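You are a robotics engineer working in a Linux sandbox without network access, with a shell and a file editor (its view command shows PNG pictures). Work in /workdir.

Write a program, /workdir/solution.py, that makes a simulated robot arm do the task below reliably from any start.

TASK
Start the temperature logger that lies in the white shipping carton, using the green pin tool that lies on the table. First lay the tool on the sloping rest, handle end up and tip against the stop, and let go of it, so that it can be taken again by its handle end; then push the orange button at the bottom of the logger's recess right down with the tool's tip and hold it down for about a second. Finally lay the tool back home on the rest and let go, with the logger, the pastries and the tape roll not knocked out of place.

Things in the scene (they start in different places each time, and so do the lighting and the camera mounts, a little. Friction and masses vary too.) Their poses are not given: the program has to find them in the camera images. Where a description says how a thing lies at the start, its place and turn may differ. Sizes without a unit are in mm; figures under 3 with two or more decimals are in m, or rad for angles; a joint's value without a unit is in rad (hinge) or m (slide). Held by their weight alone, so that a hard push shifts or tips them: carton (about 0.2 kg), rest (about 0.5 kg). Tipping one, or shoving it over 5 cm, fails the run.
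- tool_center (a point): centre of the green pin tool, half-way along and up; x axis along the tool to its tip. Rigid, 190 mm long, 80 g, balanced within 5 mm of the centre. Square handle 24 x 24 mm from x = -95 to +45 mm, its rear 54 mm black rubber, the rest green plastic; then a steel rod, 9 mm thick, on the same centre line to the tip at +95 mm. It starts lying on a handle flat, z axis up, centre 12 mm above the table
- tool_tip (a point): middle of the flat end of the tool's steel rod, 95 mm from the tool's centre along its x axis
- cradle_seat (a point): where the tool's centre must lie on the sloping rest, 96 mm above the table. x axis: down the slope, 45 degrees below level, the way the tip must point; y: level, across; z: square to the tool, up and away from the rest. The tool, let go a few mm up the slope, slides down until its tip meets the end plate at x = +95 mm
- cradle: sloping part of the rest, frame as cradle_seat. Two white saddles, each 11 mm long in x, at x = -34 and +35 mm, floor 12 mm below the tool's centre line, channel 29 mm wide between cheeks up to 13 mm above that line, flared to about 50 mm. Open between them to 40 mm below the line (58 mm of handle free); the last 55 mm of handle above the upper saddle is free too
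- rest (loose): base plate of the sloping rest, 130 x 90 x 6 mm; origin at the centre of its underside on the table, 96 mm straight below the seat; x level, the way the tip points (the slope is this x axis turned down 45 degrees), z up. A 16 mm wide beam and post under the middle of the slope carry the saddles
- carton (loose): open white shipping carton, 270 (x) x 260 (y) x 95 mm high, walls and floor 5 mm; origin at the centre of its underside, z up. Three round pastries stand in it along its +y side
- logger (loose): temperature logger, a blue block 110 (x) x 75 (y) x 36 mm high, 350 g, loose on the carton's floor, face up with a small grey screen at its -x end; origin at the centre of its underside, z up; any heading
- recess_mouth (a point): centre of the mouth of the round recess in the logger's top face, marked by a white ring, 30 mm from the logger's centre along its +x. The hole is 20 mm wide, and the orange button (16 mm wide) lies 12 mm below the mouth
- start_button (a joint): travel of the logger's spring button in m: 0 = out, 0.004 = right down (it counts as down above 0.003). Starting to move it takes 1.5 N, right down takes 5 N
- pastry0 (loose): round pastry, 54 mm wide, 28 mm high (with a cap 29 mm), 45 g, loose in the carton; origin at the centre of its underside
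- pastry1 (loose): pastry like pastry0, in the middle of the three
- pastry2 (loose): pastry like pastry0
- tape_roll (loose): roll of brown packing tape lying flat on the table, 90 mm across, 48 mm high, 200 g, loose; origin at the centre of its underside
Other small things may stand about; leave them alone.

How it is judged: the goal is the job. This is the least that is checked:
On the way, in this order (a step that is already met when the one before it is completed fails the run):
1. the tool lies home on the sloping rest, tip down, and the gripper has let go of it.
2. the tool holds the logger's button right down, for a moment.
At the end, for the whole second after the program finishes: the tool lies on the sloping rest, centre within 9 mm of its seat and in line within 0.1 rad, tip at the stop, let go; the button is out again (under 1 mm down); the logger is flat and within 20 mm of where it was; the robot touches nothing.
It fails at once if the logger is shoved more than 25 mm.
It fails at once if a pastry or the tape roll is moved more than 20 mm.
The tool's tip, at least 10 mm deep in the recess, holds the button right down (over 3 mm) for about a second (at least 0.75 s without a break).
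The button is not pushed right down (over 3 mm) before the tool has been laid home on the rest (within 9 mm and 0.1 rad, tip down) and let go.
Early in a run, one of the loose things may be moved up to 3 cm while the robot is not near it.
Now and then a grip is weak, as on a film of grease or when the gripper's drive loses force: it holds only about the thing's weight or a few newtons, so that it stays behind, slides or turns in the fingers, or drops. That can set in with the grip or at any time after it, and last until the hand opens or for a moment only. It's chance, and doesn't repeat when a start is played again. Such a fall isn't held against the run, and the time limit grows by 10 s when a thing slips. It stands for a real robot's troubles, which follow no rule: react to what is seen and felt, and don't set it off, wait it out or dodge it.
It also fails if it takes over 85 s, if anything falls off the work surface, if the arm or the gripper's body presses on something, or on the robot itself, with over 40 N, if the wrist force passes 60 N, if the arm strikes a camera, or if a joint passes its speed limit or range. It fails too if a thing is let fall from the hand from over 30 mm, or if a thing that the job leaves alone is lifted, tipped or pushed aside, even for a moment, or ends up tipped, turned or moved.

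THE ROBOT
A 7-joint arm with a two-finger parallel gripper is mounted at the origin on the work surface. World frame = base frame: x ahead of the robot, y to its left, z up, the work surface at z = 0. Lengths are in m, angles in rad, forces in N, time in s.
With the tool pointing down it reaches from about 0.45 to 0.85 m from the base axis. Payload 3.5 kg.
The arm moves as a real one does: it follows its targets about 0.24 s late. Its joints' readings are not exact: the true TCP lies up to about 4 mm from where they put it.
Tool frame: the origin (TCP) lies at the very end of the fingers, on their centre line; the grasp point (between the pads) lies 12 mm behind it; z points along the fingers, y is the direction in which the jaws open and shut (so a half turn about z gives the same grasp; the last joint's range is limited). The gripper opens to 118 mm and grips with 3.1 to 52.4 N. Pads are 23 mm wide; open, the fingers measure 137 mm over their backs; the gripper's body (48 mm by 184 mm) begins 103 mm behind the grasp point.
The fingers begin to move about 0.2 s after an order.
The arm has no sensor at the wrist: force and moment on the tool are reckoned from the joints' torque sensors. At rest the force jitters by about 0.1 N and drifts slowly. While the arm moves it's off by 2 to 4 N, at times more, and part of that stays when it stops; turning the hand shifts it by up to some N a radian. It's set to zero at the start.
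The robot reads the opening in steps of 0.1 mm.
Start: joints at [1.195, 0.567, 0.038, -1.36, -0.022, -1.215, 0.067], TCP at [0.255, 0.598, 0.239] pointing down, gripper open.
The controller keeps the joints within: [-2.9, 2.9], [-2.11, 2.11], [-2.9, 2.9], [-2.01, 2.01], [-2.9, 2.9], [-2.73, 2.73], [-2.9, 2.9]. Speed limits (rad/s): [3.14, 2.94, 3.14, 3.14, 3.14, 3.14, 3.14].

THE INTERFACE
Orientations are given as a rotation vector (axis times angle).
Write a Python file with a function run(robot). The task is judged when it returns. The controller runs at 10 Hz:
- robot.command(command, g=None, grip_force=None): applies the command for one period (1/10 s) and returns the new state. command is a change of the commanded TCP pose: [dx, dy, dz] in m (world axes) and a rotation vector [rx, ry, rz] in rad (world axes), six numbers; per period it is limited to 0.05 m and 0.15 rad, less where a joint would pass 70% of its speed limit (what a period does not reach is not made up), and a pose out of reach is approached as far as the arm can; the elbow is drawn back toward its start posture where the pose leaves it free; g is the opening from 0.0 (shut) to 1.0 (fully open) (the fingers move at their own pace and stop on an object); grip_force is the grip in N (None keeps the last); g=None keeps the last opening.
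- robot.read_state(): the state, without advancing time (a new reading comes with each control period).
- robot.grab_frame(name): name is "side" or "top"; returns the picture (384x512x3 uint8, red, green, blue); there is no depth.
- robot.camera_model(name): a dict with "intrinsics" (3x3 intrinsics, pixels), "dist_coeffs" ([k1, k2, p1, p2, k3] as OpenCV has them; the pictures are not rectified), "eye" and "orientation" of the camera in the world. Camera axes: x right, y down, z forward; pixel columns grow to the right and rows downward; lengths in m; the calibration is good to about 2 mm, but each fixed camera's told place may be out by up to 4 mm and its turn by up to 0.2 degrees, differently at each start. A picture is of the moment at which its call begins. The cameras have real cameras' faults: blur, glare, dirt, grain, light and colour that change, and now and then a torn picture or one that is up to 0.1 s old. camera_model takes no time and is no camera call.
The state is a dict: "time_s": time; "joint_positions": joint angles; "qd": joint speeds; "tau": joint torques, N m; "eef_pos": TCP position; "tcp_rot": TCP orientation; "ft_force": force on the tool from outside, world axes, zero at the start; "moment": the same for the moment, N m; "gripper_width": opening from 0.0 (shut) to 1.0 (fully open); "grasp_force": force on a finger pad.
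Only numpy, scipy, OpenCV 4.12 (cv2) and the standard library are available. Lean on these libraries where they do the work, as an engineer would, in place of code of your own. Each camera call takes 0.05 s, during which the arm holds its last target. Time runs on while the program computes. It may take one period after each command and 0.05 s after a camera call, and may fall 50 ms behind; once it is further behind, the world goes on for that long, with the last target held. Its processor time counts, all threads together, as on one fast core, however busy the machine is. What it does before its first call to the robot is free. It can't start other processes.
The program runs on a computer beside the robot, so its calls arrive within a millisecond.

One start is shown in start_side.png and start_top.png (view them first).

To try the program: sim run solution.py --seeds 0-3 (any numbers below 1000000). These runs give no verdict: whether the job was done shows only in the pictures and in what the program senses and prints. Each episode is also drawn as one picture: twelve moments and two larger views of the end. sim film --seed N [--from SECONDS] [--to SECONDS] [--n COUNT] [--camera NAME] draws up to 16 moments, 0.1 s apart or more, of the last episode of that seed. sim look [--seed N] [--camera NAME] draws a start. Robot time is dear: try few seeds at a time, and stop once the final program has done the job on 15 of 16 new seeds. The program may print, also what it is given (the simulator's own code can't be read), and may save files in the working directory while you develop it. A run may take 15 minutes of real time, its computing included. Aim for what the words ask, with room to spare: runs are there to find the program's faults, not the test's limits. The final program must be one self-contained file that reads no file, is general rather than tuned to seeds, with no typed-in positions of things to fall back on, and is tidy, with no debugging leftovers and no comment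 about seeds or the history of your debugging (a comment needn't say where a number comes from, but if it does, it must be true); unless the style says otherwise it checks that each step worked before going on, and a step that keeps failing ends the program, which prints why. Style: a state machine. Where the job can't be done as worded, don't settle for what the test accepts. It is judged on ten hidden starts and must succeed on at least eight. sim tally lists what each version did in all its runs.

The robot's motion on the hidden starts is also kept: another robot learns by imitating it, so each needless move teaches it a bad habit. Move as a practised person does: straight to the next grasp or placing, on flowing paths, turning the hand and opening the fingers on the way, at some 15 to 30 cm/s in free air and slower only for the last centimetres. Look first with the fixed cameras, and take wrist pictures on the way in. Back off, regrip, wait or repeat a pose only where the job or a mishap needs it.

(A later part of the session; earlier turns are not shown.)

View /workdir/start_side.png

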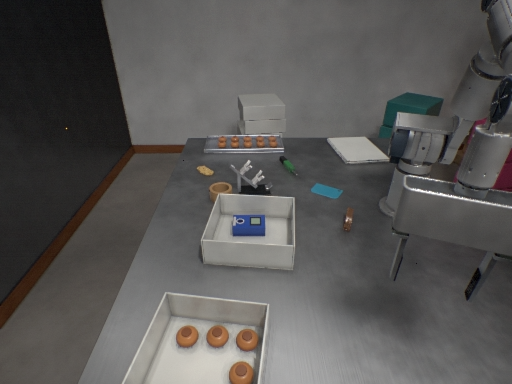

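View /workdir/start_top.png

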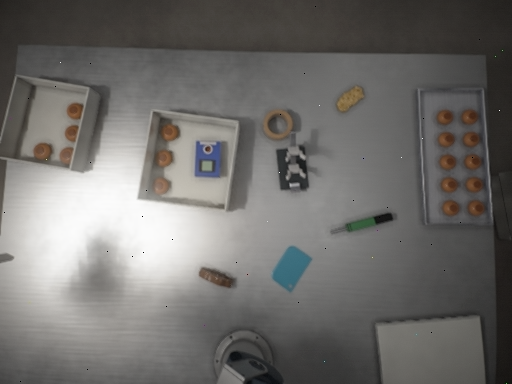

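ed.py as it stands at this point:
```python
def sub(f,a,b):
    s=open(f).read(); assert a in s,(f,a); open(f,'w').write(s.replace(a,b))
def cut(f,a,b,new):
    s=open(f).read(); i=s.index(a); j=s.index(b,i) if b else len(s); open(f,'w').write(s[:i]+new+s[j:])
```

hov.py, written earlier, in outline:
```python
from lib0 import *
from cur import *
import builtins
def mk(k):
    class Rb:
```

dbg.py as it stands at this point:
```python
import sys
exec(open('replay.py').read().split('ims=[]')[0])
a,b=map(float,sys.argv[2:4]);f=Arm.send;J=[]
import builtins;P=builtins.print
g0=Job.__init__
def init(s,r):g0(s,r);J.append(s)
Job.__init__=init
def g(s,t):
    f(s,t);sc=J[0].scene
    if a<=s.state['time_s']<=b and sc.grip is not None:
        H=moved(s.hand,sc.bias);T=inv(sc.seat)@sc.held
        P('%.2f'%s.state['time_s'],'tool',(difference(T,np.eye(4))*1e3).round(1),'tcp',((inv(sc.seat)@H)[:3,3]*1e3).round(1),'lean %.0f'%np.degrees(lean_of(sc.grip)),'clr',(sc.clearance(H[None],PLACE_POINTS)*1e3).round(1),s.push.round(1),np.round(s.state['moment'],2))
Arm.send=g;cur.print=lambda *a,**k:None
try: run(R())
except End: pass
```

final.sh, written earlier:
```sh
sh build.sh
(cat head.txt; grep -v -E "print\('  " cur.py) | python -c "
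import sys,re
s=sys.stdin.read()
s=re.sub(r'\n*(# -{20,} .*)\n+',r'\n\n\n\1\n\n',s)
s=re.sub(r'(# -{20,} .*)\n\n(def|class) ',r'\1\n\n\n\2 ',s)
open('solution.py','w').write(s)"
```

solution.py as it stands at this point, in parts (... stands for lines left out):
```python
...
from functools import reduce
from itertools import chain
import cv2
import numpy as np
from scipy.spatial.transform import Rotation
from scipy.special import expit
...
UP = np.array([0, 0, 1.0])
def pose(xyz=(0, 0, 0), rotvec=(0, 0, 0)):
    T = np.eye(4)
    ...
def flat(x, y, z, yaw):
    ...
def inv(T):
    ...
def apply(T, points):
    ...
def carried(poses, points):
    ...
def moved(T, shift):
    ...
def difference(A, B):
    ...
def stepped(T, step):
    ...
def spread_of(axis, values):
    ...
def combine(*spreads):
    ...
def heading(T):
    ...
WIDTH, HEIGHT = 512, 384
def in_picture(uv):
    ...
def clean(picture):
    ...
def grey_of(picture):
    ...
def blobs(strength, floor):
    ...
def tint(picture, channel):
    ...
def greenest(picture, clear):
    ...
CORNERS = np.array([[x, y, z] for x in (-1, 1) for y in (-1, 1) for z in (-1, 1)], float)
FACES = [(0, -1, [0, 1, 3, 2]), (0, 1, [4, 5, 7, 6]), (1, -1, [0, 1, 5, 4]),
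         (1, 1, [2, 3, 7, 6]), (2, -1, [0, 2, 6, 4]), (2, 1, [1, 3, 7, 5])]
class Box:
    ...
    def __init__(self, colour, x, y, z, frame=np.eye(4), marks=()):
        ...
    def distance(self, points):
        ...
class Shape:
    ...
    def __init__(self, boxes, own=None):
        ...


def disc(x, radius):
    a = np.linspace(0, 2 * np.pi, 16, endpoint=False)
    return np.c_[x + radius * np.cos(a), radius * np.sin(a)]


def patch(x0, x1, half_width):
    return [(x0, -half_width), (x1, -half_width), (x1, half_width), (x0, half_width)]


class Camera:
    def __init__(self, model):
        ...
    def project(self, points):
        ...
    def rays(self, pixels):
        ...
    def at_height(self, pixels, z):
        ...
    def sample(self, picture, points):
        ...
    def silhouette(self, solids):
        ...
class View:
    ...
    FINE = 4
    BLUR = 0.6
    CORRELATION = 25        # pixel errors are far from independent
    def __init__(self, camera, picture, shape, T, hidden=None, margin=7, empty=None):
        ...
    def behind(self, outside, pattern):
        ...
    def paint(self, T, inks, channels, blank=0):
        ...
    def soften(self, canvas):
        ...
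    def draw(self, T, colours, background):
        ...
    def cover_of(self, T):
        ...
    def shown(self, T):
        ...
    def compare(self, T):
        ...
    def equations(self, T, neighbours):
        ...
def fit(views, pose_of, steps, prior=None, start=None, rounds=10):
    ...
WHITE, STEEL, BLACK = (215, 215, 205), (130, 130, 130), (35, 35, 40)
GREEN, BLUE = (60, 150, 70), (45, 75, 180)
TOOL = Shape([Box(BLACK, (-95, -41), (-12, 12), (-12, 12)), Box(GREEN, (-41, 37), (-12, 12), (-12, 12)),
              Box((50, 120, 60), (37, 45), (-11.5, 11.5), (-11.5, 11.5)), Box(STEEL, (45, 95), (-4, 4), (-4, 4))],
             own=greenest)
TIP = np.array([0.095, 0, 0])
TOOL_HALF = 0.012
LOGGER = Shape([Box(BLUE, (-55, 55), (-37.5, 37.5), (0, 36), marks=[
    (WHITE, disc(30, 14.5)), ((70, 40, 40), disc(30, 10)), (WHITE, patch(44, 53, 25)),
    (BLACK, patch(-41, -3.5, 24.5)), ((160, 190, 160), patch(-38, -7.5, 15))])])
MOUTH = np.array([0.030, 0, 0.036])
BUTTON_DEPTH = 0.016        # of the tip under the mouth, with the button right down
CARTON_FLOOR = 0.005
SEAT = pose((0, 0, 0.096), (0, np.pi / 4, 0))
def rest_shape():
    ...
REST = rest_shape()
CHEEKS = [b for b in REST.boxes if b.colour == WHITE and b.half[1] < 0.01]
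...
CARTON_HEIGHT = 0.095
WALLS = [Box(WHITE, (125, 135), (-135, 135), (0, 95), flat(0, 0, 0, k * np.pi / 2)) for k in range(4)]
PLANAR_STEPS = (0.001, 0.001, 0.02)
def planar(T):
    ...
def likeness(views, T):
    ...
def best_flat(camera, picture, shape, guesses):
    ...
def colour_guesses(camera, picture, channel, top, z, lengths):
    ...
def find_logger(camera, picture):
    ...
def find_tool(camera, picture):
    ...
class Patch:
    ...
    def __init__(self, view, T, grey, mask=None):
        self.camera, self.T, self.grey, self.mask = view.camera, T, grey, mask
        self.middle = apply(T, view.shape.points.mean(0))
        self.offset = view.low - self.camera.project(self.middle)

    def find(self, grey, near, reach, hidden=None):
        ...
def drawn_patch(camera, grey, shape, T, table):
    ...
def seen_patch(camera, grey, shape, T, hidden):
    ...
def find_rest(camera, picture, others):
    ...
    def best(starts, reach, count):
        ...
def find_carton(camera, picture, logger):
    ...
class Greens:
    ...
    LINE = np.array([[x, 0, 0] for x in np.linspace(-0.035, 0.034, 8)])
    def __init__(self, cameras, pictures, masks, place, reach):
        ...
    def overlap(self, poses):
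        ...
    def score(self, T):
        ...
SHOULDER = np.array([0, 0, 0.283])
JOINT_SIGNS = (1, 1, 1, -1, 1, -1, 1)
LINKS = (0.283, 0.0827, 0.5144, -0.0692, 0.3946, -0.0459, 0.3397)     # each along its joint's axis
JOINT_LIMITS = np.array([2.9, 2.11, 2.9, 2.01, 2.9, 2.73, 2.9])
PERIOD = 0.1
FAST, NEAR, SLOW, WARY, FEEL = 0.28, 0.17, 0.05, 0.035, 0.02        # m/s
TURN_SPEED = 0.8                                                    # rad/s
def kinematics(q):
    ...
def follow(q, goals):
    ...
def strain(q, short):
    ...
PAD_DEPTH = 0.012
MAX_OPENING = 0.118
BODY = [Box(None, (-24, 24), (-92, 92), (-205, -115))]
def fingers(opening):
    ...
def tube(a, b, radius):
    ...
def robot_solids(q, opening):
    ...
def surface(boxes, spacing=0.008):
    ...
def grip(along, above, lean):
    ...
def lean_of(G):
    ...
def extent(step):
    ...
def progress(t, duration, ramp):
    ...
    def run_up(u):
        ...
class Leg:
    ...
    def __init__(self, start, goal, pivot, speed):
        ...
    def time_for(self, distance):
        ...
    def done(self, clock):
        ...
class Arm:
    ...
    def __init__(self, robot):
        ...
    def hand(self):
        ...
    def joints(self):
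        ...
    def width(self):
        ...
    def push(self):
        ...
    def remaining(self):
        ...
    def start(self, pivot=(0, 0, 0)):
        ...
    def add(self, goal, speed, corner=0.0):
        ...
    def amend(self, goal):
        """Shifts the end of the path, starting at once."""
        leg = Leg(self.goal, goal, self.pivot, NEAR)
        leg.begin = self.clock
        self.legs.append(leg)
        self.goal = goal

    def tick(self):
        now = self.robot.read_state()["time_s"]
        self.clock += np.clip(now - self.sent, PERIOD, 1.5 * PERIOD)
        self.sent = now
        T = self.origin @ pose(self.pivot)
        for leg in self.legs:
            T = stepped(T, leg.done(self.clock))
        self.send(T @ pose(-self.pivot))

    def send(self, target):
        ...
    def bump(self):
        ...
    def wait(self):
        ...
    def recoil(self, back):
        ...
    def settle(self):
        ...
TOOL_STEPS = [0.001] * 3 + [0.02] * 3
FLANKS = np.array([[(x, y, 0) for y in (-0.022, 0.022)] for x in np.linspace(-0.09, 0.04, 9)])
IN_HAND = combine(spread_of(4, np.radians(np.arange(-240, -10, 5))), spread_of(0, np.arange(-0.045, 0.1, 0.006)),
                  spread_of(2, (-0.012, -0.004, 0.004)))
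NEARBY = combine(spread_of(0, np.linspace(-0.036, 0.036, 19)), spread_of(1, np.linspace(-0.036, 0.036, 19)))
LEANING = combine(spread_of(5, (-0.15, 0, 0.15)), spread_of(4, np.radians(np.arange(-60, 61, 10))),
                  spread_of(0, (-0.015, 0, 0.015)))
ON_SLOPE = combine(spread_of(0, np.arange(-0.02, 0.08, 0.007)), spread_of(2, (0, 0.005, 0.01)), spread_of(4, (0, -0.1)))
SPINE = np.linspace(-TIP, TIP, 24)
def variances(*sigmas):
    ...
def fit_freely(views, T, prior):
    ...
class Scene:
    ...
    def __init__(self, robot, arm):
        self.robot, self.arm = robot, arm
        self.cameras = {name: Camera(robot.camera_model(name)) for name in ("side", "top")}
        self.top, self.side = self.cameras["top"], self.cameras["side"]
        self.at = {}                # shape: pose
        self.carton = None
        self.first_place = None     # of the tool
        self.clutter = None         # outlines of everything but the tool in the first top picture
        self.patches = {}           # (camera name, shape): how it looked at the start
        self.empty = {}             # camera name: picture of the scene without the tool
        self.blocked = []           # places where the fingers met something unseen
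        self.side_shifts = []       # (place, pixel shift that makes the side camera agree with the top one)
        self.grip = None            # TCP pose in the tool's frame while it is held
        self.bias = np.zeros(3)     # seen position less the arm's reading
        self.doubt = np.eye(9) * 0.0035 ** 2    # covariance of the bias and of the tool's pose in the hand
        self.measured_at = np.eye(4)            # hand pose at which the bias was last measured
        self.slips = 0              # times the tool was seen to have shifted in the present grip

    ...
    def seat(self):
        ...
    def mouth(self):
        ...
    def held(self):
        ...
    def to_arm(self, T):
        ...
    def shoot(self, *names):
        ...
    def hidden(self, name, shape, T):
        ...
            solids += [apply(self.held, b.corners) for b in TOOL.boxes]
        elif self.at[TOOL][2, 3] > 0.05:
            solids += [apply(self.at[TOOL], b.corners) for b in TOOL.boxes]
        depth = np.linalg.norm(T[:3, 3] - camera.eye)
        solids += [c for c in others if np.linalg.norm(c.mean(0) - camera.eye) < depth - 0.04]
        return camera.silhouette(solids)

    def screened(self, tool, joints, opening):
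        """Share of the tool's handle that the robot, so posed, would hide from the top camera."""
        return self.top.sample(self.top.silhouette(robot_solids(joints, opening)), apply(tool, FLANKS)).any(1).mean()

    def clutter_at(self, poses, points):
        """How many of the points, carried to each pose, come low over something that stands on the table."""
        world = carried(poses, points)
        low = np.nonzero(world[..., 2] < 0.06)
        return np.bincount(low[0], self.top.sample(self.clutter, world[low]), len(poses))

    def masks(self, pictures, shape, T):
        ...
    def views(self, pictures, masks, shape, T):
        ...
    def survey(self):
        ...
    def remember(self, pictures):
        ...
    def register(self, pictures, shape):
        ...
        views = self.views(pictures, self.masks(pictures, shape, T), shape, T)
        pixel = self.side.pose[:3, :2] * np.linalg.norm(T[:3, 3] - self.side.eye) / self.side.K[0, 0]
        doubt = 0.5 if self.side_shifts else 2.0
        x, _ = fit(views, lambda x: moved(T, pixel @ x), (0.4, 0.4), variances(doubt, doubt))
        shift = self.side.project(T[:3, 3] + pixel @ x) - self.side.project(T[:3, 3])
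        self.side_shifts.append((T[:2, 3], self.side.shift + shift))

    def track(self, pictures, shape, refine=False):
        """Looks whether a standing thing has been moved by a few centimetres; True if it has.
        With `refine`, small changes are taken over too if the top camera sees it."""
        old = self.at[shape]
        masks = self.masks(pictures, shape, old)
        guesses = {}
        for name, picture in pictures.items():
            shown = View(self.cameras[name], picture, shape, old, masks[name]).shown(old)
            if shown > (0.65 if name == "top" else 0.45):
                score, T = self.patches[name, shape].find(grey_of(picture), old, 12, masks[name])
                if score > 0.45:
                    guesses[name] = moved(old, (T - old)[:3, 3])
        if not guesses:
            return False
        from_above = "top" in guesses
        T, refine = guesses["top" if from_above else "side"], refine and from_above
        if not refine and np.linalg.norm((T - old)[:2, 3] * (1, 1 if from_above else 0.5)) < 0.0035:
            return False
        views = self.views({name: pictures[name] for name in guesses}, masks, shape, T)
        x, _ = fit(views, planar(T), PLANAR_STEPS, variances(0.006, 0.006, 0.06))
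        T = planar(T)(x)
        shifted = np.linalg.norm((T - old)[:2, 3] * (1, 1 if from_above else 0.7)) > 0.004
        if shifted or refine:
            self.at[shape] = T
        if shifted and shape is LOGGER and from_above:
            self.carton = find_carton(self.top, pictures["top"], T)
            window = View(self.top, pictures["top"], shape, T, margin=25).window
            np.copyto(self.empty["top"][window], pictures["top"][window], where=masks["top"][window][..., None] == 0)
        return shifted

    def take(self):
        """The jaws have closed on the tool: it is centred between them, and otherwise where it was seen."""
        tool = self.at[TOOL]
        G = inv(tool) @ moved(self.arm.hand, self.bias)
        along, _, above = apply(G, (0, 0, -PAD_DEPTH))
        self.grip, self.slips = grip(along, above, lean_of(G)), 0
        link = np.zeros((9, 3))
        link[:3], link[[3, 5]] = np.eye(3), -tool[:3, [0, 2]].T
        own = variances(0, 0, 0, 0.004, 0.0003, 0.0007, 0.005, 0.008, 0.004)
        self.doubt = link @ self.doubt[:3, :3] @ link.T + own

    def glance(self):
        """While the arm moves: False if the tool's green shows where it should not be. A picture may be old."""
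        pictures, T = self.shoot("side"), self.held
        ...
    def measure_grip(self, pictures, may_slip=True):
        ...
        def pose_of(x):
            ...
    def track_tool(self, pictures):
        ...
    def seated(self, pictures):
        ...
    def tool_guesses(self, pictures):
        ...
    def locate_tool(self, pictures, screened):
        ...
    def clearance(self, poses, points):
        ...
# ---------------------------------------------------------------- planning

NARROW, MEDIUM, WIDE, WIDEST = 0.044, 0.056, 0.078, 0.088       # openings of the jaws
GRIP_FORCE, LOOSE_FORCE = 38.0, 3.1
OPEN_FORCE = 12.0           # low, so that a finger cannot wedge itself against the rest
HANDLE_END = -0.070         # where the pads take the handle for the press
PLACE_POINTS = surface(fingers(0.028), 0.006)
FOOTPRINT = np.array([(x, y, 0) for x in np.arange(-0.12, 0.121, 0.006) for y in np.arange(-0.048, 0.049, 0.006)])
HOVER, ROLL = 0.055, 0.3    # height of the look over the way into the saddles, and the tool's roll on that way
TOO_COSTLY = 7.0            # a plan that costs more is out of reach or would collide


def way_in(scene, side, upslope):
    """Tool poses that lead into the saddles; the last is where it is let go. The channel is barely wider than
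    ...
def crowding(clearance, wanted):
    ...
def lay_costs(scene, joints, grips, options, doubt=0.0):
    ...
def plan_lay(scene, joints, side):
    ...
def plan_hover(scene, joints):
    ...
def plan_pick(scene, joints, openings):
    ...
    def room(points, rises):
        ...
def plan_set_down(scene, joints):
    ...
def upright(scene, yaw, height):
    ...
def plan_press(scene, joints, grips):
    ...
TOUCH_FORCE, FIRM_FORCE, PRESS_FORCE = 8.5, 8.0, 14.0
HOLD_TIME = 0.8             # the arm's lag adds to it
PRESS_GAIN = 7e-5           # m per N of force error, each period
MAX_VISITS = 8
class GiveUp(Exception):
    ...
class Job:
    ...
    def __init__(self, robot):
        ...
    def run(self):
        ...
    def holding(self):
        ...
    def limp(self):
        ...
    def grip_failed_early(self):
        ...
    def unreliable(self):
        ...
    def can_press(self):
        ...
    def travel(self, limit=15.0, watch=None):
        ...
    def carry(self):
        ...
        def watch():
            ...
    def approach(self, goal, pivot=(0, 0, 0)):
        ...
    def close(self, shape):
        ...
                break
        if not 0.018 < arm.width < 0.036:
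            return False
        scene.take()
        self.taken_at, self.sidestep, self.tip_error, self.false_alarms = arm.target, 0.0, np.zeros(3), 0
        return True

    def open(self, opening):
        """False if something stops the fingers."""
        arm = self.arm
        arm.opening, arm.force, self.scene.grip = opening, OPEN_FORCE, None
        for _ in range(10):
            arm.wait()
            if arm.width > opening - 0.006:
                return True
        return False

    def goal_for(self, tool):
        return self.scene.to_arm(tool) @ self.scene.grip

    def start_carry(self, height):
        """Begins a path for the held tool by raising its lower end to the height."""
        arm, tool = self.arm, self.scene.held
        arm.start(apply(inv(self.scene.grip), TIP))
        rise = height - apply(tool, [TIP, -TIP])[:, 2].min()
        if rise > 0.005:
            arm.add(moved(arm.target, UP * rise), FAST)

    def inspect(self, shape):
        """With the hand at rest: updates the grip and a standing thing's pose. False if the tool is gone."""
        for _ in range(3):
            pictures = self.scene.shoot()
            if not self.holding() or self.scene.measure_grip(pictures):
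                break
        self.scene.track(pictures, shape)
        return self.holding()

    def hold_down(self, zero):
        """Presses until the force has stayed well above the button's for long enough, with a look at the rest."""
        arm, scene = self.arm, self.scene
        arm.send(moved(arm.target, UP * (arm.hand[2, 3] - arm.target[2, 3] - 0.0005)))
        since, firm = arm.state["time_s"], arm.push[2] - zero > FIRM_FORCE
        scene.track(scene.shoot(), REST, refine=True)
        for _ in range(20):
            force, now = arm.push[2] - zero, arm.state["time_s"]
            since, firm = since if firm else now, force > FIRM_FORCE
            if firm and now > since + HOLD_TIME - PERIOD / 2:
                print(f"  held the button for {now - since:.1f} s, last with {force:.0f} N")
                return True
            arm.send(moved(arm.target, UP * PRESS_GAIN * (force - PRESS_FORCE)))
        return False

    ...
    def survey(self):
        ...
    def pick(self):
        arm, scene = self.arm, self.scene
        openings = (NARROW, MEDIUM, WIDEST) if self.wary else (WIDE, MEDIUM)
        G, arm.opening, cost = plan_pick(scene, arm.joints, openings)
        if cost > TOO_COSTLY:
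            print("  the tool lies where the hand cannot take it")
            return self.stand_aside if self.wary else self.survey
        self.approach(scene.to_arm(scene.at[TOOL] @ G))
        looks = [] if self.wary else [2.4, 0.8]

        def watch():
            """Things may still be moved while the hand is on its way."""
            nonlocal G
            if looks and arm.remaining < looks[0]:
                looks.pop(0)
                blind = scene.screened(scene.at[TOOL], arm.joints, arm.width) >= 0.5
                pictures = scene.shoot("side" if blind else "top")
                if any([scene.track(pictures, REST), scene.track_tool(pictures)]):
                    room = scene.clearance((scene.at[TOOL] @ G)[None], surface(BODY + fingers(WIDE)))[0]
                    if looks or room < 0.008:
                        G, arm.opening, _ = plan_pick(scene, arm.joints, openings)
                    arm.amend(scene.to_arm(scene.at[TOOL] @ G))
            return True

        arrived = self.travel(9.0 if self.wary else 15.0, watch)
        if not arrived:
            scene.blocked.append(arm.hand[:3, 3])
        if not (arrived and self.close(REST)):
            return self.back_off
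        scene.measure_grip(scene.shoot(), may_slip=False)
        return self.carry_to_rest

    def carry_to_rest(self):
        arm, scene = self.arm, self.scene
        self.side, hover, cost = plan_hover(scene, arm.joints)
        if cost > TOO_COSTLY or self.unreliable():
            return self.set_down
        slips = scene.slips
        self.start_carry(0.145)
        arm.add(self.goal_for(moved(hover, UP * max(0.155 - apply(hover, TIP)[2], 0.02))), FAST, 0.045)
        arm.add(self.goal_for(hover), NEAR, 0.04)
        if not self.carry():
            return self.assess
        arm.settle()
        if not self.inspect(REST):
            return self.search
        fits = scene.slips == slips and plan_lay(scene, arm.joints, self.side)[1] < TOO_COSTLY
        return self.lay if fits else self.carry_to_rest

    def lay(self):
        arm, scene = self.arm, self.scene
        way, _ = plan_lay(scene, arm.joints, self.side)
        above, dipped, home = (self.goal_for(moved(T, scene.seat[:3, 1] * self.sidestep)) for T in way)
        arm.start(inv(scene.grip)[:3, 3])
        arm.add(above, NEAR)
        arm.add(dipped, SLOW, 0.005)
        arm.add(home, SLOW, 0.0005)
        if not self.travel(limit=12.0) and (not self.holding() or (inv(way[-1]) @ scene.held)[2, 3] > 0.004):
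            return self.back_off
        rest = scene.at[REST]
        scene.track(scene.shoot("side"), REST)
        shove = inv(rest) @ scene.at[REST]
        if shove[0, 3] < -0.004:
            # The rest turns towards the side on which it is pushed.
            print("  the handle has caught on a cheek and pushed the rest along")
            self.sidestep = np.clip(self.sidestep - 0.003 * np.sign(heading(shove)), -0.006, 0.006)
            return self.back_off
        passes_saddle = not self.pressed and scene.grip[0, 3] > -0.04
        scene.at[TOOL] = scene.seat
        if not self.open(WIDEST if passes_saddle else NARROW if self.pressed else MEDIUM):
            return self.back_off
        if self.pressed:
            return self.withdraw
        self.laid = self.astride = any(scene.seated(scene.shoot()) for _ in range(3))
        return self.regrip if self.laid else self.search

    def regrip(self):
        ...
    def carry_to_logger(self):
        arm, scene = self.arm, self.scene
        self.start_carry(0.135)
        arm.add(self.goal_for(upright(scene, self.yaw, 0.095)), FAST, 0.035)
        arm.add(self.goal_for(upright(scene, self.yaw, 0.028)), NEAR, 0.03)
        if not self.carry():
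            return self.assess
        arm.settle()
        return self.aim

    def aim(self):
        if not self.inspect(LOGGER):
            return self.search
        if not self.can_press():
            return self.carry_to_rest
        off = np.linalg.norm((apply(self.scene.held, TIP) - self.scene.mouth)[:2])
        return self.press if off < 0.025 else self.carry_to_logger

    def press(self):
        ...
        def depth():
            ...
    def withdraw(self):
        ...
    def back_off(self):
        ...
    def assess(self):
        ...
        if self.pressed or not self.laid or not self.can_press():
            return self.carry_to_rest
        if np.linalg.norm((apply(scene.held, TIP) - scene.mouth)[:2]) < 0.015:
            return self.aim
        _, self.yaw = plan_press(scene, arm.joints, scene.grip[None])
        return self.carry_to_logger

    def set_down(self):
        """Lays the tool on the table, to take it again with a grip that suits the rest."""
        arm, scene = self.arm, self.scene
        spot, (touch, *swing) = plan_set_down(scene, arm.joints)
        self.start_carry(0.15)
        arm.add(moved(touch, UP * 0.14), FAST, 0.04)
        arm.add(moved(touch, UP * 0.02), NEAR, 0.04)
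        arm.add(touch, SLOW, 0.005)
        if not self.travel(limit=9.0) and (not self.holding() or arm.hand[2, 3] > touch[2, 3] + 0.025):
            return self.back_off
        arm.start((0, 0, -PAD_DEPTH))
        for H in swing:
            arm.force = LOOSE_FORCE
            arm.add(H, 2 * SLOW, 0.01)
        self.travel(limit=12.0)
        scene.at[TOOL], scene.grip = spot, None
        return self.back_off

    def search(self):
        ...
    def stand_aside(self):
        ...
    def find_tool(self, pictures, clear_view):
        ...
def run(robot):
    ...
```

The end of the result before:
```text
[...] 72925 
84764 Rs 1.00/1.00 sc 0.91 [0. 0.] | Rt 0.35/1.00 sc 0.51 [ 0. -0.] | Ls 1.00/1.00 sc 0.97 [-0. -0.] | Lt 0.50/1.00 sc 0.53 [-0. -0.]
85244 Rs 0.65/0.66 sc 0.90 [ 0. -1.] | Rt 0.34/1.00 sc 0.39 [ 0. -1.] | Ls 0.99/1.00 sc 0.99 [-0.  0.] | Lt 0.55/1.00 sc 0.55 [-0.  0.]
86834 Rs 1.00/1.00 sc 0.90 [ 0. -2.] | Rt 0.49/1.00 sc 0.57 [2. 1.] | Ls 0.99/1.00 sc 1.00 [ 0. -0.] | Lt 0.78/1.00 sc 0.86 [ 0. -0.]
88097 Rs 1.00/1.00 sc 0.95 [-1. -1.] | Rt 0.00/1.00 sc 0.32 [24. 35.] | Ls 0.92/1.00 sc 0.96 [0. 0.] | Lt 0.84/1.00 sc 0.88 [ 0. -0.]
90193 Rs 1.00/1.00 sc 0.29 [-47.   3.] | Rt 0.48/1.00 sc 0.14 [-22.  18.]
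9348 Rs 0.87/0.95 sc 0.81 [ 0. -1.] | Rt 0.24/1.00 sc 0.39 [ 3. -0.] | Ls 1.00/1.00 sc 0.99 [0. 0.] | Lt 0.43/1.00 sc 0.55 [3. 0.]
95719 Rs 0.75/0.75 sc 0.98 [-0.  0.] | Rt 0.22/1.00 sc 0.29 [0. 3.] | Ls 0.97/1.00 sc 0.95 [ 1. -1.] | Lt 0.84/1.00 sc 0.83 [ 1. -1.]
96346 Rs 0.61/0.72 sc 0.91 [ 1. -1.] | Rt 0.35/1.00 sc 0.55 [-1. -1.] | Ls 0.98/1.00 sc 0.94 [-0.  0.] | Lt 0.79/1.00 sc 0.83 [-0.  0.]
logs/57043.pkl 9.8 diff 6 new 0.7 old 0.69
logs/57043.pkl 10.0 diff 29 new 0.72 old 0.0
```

```bash
cd /workdir; export OPENBLAS_NUM_THREADS=1; python - <<'E'
from ed import *
cut('scene.py',"    def track(self, pictures, shape, refine=False):","    def take(self):",'''    def track(self, pictures, shape, refine=False):
        """Looks whether a standing thing has been moved by a few centimetres; True if it has.
        With `refine`, small changes are taken over too if the top camera sees it."""
        old = self.at[shape]
        masks = self.masks(pictures, shape, old)
        shown = {name: View(self.cameras[name], pictures[name], shape, old, masks[name]).shown(old) for name in masks}
        guesses = {}
        for name, picture in pictures.items():
            if shown[name] > (0.65 if name == "top" else 0.2):
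                score, T = self.patches[name, shape].find(grey_of(picture), old, 12, masks[name])
                print('  patch', name, round(shown[name], 2), round(score, 2), ((T - old)[:2, 3] * 1e3).round())
                if score > 0.45:
                    guesses[name] = moved(old, (T - old)[:3, 3])
        self.seen[shape] = bool(guesses)
        if not guesses:
            return False
        # The side camera tells poorly how far away a thing is. Part of it seen from above settles that.
        from_above = "top" in guesses or 0.3 < shown.get("top", 0) <= 0.65
        T = guesses.get("top", guesses.get("side"))
        refine = refine and "top" in guesses or self.rough[shape] and from_above
        if not refine and np.linalg.norm((T - old)[:2, 3] * (1, 1 if "top" in guesses else 0.5)) < 0.0035:
            return False
        used = {name: pictures[name] for name in pictures if name in guesses or name == "top" and from_above}
        x, _ = fit(self.views(used, masks, shape, T), planar(T), PLANAR_STEPS, variances(0.006, 0.006, 0.06))
        T = planar(T)(x)
        shifted = np.linalg.norm((T - old)[:2, 3] * (1, 1 if from_above else 0.7)) > 0.004
        print('  track', 'TRL'[[TOOL, REST, LOGGER].index(shape)], list(used), ((T - old)[:2, 3] * 1e3).round(1), round(heading(inv(old) @ T), 3), shifted)
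        if shifted or refine:
            self.at[shape], self.rough[shape] = T, not from_above
        if shifted and shape is LOGGER and "top" in guesses:
            self.carton = find_carton(self.top, pictures["top"], T)
            window = View(self.top, pictures["top"], shape, T, margin=25).window
            np.copyto(self.empty["top"][window], pictures["top"][window], where=masks["top"][window][..., None] == 0)
        return shifted

    def sure_of(self, shape):
        return self.seen[shape] and not self.rough[shape]

''')
sub('scene.py',"""        self.carton = None
""","""        self.seen = {REST: True, LOGGER: True}      # it was found at the last look
        self.rough = {REST: False, LOGGER: False}   # it has been moved, and seen only from the side since
        self.carton = None
""")
cut('scene.py',"    def screened(","    def clutter_at",'''    def screened(self, T, joints, opening, points=FLANKS):
        """Share of the groups of points, the tool's handle by default, that the robot so posed would hide
        from the top camera."""
        return self.top.sample(self.top.silhouette(robot_solids(joints, opening)), apply(T, points)).any(1).mean()

''')
sub('arm.py',"""        T = self.origin @ pose(self.pivot)
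        for leg in self.legs:
            T = stepped(T, leg.done(self.clock))
        self.send(T @ pose(-self.pivot))
""","""        self.send(self.path_at(self.clock))
""")
sub('arm.py',"""    def tick(self):""","""    def path_at(self, clock):
        T = self.origin @ pose(self.pivot)
        for leg in self.legs:
            T = stepped(T, leg.done(clock))
        return T @ pose(-self.pivot)

    def tick(self):""")
cut('job.py',"    def open(self, opening):","    def goal_for",'''    def open(self, opening, lift=None):
        """Opens the jaws, shifting the hand by `lift` meanwhile. False if something stops the fingers."""
        arm = self.arm
        arm.opening, arm.force, self.scene.grip = opening, OPEN_FORCE, None
        arm.start()
        if lift is not None:
            arm.add(moved(arm.target, lift), SLOW)
        for _ in range(10):
            arm.tick()
            if arm.width > opening - 0.006:
                return True
        return False

''')
cut('job.py',"    def start_carry(","    def inspect",'''    def plan_carry(self, height, *legs):
        """Plans a path for the held tool: up until its lower end is at the height, then along the legs.
        A tool that lies close by something is lifted higher, or first drawn out from under it."""
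        arm, scene, tool = self.arm, self.scene, self.scene.held
        rise = height - apply(tool, [TIP, -TIP])[:, 2].min()

        def plan(shift, extra):
            arm.start(apply(inv(scene.grip), TIP))
            if shift.any():
                arm.add(moved(arm.target, shift + UP * 0.01), NEAR)
            if rise > 0.005:
                arm.add(moved(arm.target, shift + UP * (rise + extra)), FAST, 0.01)
            for leg in legs:
                arm.add(*leg)

        def cost_of(shift, extra):
            plan(shift, extra)
            hands = np.array([arm.path_at(arm.clock + t) for t in np.arange(0, min(arm.remaining, 2.5), 0.07)])
            room = scene.clearance(pose(scene.bias) @ hands @ inv(scene.grip), TOOL_POINTS)
            return crowding(min(room.min() + max(0.015 - room[0], 0), 0.015), 0.015)

        best = np.zeros(3), 0.0
        if tool[2, 3] < 0.03 and (least := cost_of(*best)) > 0.3:
            shifts = np.array([(x, y, 0) for x, y in DRAWS]) @ flat(0, 0, 0, heading(tool))[:3, :3].T
            clutter = scene.clutter_at(np.array([moved(tool, shift) for shift in shifts]), TOOL_POINTS)
            for shift, cost in zip(shifts, 0.2 + 10 * np.linalg.norm(shifts, axis=1) + np.tanh(clutter / 15)):
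                if cost < least and (cost := cost + cost_of(shift, 0.03)) < least:
                    best, least = (shift, 0.03), cost
            print('  lift', best, round(least, 2))
        plan(*best)

''')
sub('job.py',"FOOTPRINT =","""TOOL_POINTS = surface(TOOL.boxes, 0.012)
DRAWS = [(0, 0), (-0.03, 0), (0.03, 0), (0, -0.03), (0, 0.03), (-0.06, 0), (0.06, 0), (0, -0.06), (0, 0.06)]
FOOTPRINT =""")
cut('job.py',"    def inspect(","    def hold_down",'''    def inspect(self, shape):
        """With the hand at rest: updates the grip and a standing thing's pose. False if the tool is gone."""
        scene = self.scene
        for _ in range(3):
            pictures = scene.shoot()
            scene.track(pictures, shape)
            if not self.holding() or (scene.measure_grip(pictures) and scene.seen[shape]):
                break
        return self.holding()

''')
sub('job.py',"""        self.start_carry(0.145)
        arm.add(self.goal_for(moved(hover, UP * max(0.155 - apply(hover, TIP)[2], 0.02))), FAST, 0.045)
        arm.add(self.goal_for(hover), NEAR, 0.04)
""","""        over = moved(hover, UP * max(0.155 - apply(hover, TIP)[2], 0.02))
        self.plan_carry(0.145, (self.goal_for(over), FAST, 0.045), (self.goal_for(hover), NEAR, 0.04))
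""")
sub('job.py',"""        fits = scene.slips""","""        if not scene.sure_of(REST):
            return self.uncover
        fits = scene.slips""")
sub('job.py',"""        self.start_carry(0.135)
        arm.add(self.goal_for(upright(scene, self.yaw, 0.095)), FAST, 0.035)
        arm.add(self.goal_for(upright(scene, self.yaw, 0.028)), NEAR, 0.03)
""","""        over, hover = (self.goal_for(upright(scene, self.yaw, height)) for height in (0.095, 0.028))
        self.plan_carry(0.135, (over, FAST, 0.035), (hover, NEAR, 0.03))
""")
sub('job.py',"""            return self.carry_to_rest
        off =""","""            return self.carry_to_rest
        if not self.scene.sure_of(LOGGER):
            return self.uncover
        off =""")
sub('job.py',"""        self.start_carry(0.15)
        arm.add(moved(touch, UP * 0.14), FAST, 0.04)
        arm.add(moved(touch, UP * 0.02), NEAR, 0.04)
        arm.add(touch, SLOW, 0.005)
""","""        self.plan_carry(0.15, (moved(touch, UP * 0.14), FAST, 0.04), (moved(touch, UP * 0.02), NEAR, 0.04),
                        (touch, SLOW, 0.005))
""")
cut('job.py',"        passes_saddle =","        if self.pressed:\n            return self.withdraw","""        scene.at[TOOL] = scene.seat
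        if self.pressed or scene.grip[0, 3] < -0.04:
            free = self.open(NARROW if self.pressed else MEDIUM)
        else:
            # The fingers have to pass the upper saddle. The hand is rolled, so one of them sinks as they spread.
            free = self.open(WIDEST, lift=scene.seat[:3, 2] * 0.008)
        if not free:
            return self.back_off
""")
sub('job.py',"""    def set_down(self):""",'''    def uncover(self):
        """Swings the held tool aside, just until the top camera sees the thing whose place is in doubt."""
        arm, scene = self.arm, self.scene
        shape = min((REST, LOGGER), key=lambda s: np.linalg.norm((scene.at[s] - scene.held)[:2, 3]))
        turn = min(np.arange(-0.7, 0.71, 0.1), key=lambda turn: abs(turn) + 3 * scene.screened(
            scene.at[shape], arm.joints + np.eye(7)[0] * turn, arm.width, shape.points[:, None]))
        self.plan_carry(0.16)
        arm.add(flat(0, 0, 0, turn) @ arm.goal, FAST, 0.03)
        if self.travel():
            arm.settle()
            scene.track(scene.shoot(), shape, refine=True)
        return self.assess

    def set_down(self):''')
E
sh final.sh; awk 'length>120' solution.py; python replay.py 90193 a.png | grep -E "lift|s  " | head -5;  python replay.py 62423 a.png | grep -E "lift|s  |track|patch" | head -16
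cat > mc2.py <<'E'
from hov import *
import cur,time
from builtins import print
rng=np.random.default_rng(1);sc=mk(0);sc.carton=flat(.55,.3,0,0);sc.at[LOGGER]=flat(.55,.3,0,0);sc.clutter=np.zeros((384,512),bool)
out=[];cur.print=lambda *a:out.append(a)
class Rb:
    def read_state(s):return dict(time_s=0,eef_pos=np.zeros(3),tcp_rot=np.zeros(3))
n=0
while n<120:
    r=flat(rng.uniform(.42,.68),rng.uniform(-.22,0),0,np.radians(rng.uniform(165,195)));t=flat(rng.uniform(.37,.64),rng.uniform(-.44,-.21),.012,np.radians(rng.uniform(95,210)))
    sc.at[REST],sc.at[TOOL]=r,t
    if not .12<np.linalg.norm(r[:2,3]-t[:2,3])<.19 or sc.clearance(t[None],TOOL_POINTS)[0]<.004:continue
    n+=1;G,_,c=plan_pick(sc,q0,(WIDE,MEDIUM));sc.grip=G;q,_=follow(q0[None],(t@G)[None])
    j=Job.__new__(Job);a=j.arm=sc.arm=Arm(Rb());j.scene=sc;H=t@G;a.state.update(eef_pos=H[:3,3],tcp_rot=Rotation.from_matrix(H[:3,:3]).as_rotvec());a.target=H
    _,hover,cost=plan_hover(sc,q[0]);out.clear()
    over = moved(hover, UP * max(0.155 - apply(hover, TIP)[2], 0.02));t0=time.time()
    j.plan_carry(0.145, (j.goal_for(over), FAST, 0.045), (j.goal_for(hover), NEAR, 0.04));t0=time.time()-t0
    hs=np.array([a.path_at(x) for x in np.arange(0,a.remaining,.03)]);room=sc.clearance(hs@inv(G),TOOL_POINTS);hr=sc.clearance(hs,surface(BODY+fingers(.024)))
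    if out or room.min()<.012 or hr.min()<.012 or c>3:print(n,'pick %.1f'%c,'room %.0f start %.0f hand %.0f/%.0f'%(room.min()*1e3,room[0]*1e3,hr.min()*1e3,hr[0]*1e3),[(o[1][0]*1e3,o[2]) for o in out],'%.2f s'%t0)
print(t0)
E
python mc2.py
```

```text
  0.0 s  survey
  0.2 s  pick
  6.7 s  carry_to_rest
  lift (array([-0.00658274, -0.02926888,  0.        ]), 0.03) 0.5
  7.1 s  assess
  0.0 s  survey
  0.2 s  pick
  patch top 0.98 0.96 [0. 0.]
  track T ['top'] 0.87 0.87 458.0 [0. 0.]
  patch side 0.34 0.63 [-14. -21.]
  track R ['side'] [-13.3 -20.4] -0.01 True
  track T ['side'] 0.87 0.87 225.0 [0. 0.]
  patch side 0.42 0.46 [-1. -1.]
  6.1 s  carry_to_rest
  patch side 0.37 0.8 [-1. -1.]
  patch side 0.41 0.86 [-1. -1.]
 10.0 s  uncover
  patch side 0.24 0.55 [36.  0.]
  track R ['side'] [36.4 -2.6] 0.043 True
 11.7 s  assess
  patch side 0.38 0.56 [-0.  3.]
1 pick 0.6 room 20 start 20 hand 11/11 [] 0.01 s
10 pick 0.0 room 20 start 20 hand 20/20 [(array([  5.6, -29.5,   0. ]), np.float64(0.5))] 0.04 s
17 pick 0.0 room 10 start 10 hand 20/20 [(array([29. ,  7.6,  0. ]), np.float64(0.5))] 0.07 s
19 pick 0.8 room 20 start 20 hand 10/10 [] 0.01 s
22 pick 0.6 room 5 start 5 hand 20/20 [] 0.01 s
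32 pick 3.8 room 20 start 20 hand 4/4 [] 0.01 s
37 pick 0.0 room 5 start 5 hand 19/19 [] 0.01 s
38 pick 0.0 room 15 start 20 hand 20/20 [(array([0., 0., 0.]), np.float64(0.2))] 0.03 s
46 pick 0.5 room 20 start 20 hand 3/20 [] 0.01 s
52 pick 0.2 room 6 start 6 hand 20/20 [] 0.01 s
61 pick 0.7 room 20 start 20 hand 8/11 [] 0.01 s
63 pick 0.0 room 20 start 20 hand 20/20 [(array([0., 0., 0.]), np.float64(0.2))] 0.03 s
80 pick 0.3 room 20 start 20 hand 11/12 [] 0.01 s
87 pick 0.1 room 12 start 17 hand 20/20 [] 0.01 s
97 pick 1.0 room 20 start 20 hand 9/11 [] 0.01 s
98 pick 0.6 room 20 start 20 hand 4/12 [] 0.01 s
101 pick 0.0 room 20 start 20 hand 12/18 [] 0.01 s
104 pick 3.2 room 20 start 20 hand -1/18 [] 0.01 s
105 pick 1.0 room 20 start 20 hand 5/15 [] 0.01 s
0.01292729377746582
```

```bash
cd /workdir; export OPENBLAS_NUM_THREADS=1; python - <<'E'
from ed import *
sub('things.py',"""self.camera, self.T, self.grey, self.mask = view.camera, T, grey, mask
""","""self.camera, self.T, self.grey, self.mask = view.camera, T, grey, mask
        self.shown = 1.0 if mask is None else view.shown(T)
""")
cut('scene.py',"""            if shown[name] > (0.65 if name == "top" else 0.2):""","                print('  patch'","""            patch = self.patches[name, shape]
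            if shown[name] > (0.65 if name == "top" else max(0.5 * patch.shown, 0.15)):
                reach = 24 if name == "top" and not self.sure_of(shape) else 12
                score, T = patch.find(grey_of(picture), old, reach, masks[name])
""")
cut('job.py',"            room = scene.clearance(pose(scene.bias)","        best = np.zeros(3)","""            hands = pose(scene.bias) @ hands
            rooms = scene.clearance(hands @ inv(scene.grip), TOOL_POINTS), scene.clearance(hands, HAND_POINTS)
            return sum(crowding(room.min() + max(0.015 - room[0], 0), 0.015) for room in rooms)

""")
sub('job.py',"DRAWS =","HAND_POINTS = surface(BODY + fingers(2 * TOOL_HALF), 0.02)\nDRAWS =")
sub('things.py',"def patch(x0","def oblong(x0") if 'def patch(x0' in open('things.py').read() else sub('geo.py',"def patch(x0","def oblong(x0")
s=open('things.py').read().replace(", patch(",", oblong(");open('things.py','w').write(s)
E
sh final.sh; awk 'length>120' solution.py; python mc2.py; python dbg.py 9348 13 13.3;  python replay.py 9348 a.png | grep -E "lift|s  |track|held" | head -24| cut -c1-240; python -c "
import cv2;a=cv2.imread('a.png');cv2.imwrite('b.png',a[384:1152])"
```

View /workdir/b.png

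```text
1 pick 0.6 room 20 start 20 hand 11/11 [] 0.01 s
10 pick 0.0 room 20 start 20 hand 20/20 [(array([  5.6, -29.5,   0. ]), np.float64(0.5))] 0.04 s
17 pick 0.0 room 10 start 10 hand 20/20 [(array([29. ,  7.6,  0. ]), np.float64(0.5))] 0.08 s
19 pick 0.8 room 20 start 20 hand 10/10 [] 0.01 s
22 pick 0.6 room 5 start 5 hand 20/20 [] 0.02 s
32 pick 3.8 room 20 start 20 hand 4/4 [] 0.02 s
37 pick 0.0 room 5 start 5 hand 19/19 [] 0.02 s
38 pick 0.0 room 15 start 20 hand 20/20 [(array([0., 0., 0.]), np.float64(0.2))] 0.03 s
46 pick 0.5 room 20 start 20 hand 20/20 [(array([29.6,  4.9,  0. ]), np.float64(0.5))] 0.04 s
52 pick 0.2 room 6 start 6 hand 20/20 [] 0.01 s
61 pick 0.7 room 20 start 20 hand 8/11 [] 0.02 s
63 pick 0.0 room 20 start 20 hand 20/20 [(array([0., 0., 0.]), np.float64(0.2))] 0.03 s
80 pick 0.3 room 20 start 20 hand 11/12 [] 0.01 s
87 pick 0.1 room 12 start 17 hand 20/20 [] 0.02 s
97 pick 1.0 room 20 start 20 hand 9/11 [] 0.01 s
98 pick 0.6 room 20 start 20 hand 4/12 [(array([0., 0., 0.]), np.float64(0.45))] 0.03 s
101 pick 0.0 room 20 start 20 hand 12/18 [] 0.01 s
104 pick 3.2 room 20 start 20 hand 16/18 [(array([26., 15.,  0.]), np.float64(0.5))] 0.05 s
105 pick 1.0 room 20 start 20 hand 15/15 [(array([28.2, 10.3,  0. ]), np.float64(0.5))] 0.04 s
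0.014835357666015625
  (frame off by 5)
  (frame off by 4)
  (frame off by 6)
  (frame off by 5)
  (frame off by 9)
13.03 tool [ -67.9    0.9  -13.3    1.6 -235.3   -1.7] tcp [-60.9   0.9  -6.1] lean 41 clr [14.7] [ 1.3  0.1 -1.4] [ 0.44 -0.09  0.4 ]
13.12 tool [ -67.9    1.5  -13.1    3.6 -236.1   -1.3] tcp [-60.9   1.4  -5.9] lean 41 clr [14.7] [ 1.6  0.1 -2.1] [ 0.61 -0.17  0.36]
13.22 tool [ -67.9    1.2  -13.1    3.6 -236.9    0.1] tcp [-60.9   1.1  -5.9] lean 41 clr [14.7] [ 1.6 -0.8 -2.5] [ 0.52 -0.19  0.46]
  (frame off by 4)
  (frame off by 17)
  (frame off by 5)
  (frame off by 18)
  (frame off by 4)
  (frame off by 4)
  (frame off by 7)
  (frame off by 8)
  (frame off by 6)
  (frame off by 7)
  (frame off by 27)
  (frame off by 4)
  (frame off by 34)
  (frame off by 53)
  (frame off by 52)
  (frame off by 48)
  (frame off by 46)
  (frame off by 16)
  (frame off by 17)
  (frame off by 16)
  (frame off by 17)
  (frame off by 13)
  (frame off by 12)
  (frame off by 14)
  (frame off by 13)
  0.0 s  survey
  0.2 s  pick
  track T ['top'] 0.92 0.93 469.0 [ 4. -1.]
  track R ['side'] [15.3 17.7] -0.002 True
  track T ['side'] 0.85 0.91 89.0 [-5. -3.]
  held [-0.3  0.5 -1.   0.2 -0.  -0.1 -0.1  2.4 -0.4] [-0.3  0.5 -1.   0.2 -0.  -0.1 -0.1  2.4 -0.4] [1.4 2.6 3.8] [(0.9, 0.25)] surp 0.3 dice 0.62 0.63
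  6.2 s  carry_to_rest
  held [  0.7  -1.1  -4.9  -2.6  -0.    4.4   0.3 -13.7  -0.1] [ 0.9 -1.2 -4.5 -1.8 -0.   3.9  0.3 -9.1 -0.5] [0.8 0.5 0.9] [(0.8, 0.74), (0.74, 0.47)] surp 5.3 dice 0.86 0.85
  9.2 s  uncover
 11.6 s  assess
  held [-0.   0.   0.  10.6  0.  -8.3 -0.1 34.2  0.5] [ 1.6  0.8 -0.5  4.2  0.1 -1.6  0.2 -3.5  0.8] [0.9 0.8 1. ] [(0.83, 0.43)] surp 51.4 dice 0.83 0.77
  held [ 0.   0.   0.  -0.1 -0.   0.3  0.2 -4.5 -0.2] [ 0.   0.   0.  -0.1 -0.   0.2  0.2 -3.5 -0.2] [0.9 0.8 1. ] [(0.84, 0.43)] surp 0.0 dice 0.77 0.77
 11.8 s  carry_to_rest
  track R ['side', 'top'] [0.4 1.1] 0.004 False
  held [ -0.3   0.8   0.2  87.1   0.  -28.2  -0.3 247.8   0.4] [-11.2  -1.3  -5.   56.1  -0.2 -20.1   5.  234.9  -9.2] [0.8 0.5 1.2] [(0.46, 0.46), (0.9, 0.45)] surp 2106.3 dice 0.03 0.9
  held [-0.1  0.1  0.1 -0.2 -0.  -0.1 -0.  -6.9  0.6] [-0.1  0.1  0.1 -0.2 -0.  -0.1 -0.  -6.2  0.6] [0.7 0.4 1.1] [(0.45, 0.46), (0.91, 0.53)] surp 0.1 dice 0.89 0.89
 13.7 s  carry_to_rest
  held [ 0.6  0.3 -0.8 10.8 -0.   0.1 -0.7 68.4  1.2] [ 0.9  2.1 -5.9  3.7 -0.1 -0.3 -1.6 42.8  1.7] [0.4 1.1 1.1] [(0.63, 0.91), (0.53, 0.9)] surp 48.9 dice 0.68 0.73
  held [-0.   0.   0.   0.4 -0.   0.1 -0.4  0.5  1.1] [-0.   0.   0.   0.4 -0.   0.1 -0.4  0.5  1.1] [0.3 1.7 1.1] [(0.63, 0.91), (0.53, 0.9)] surp 0.1 dice 0.73 0.73
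 16.7 s  lay
 21.5 s  back_off
 23.2 s  assess
 23.8 s  search
 25.0 s  regrip
```

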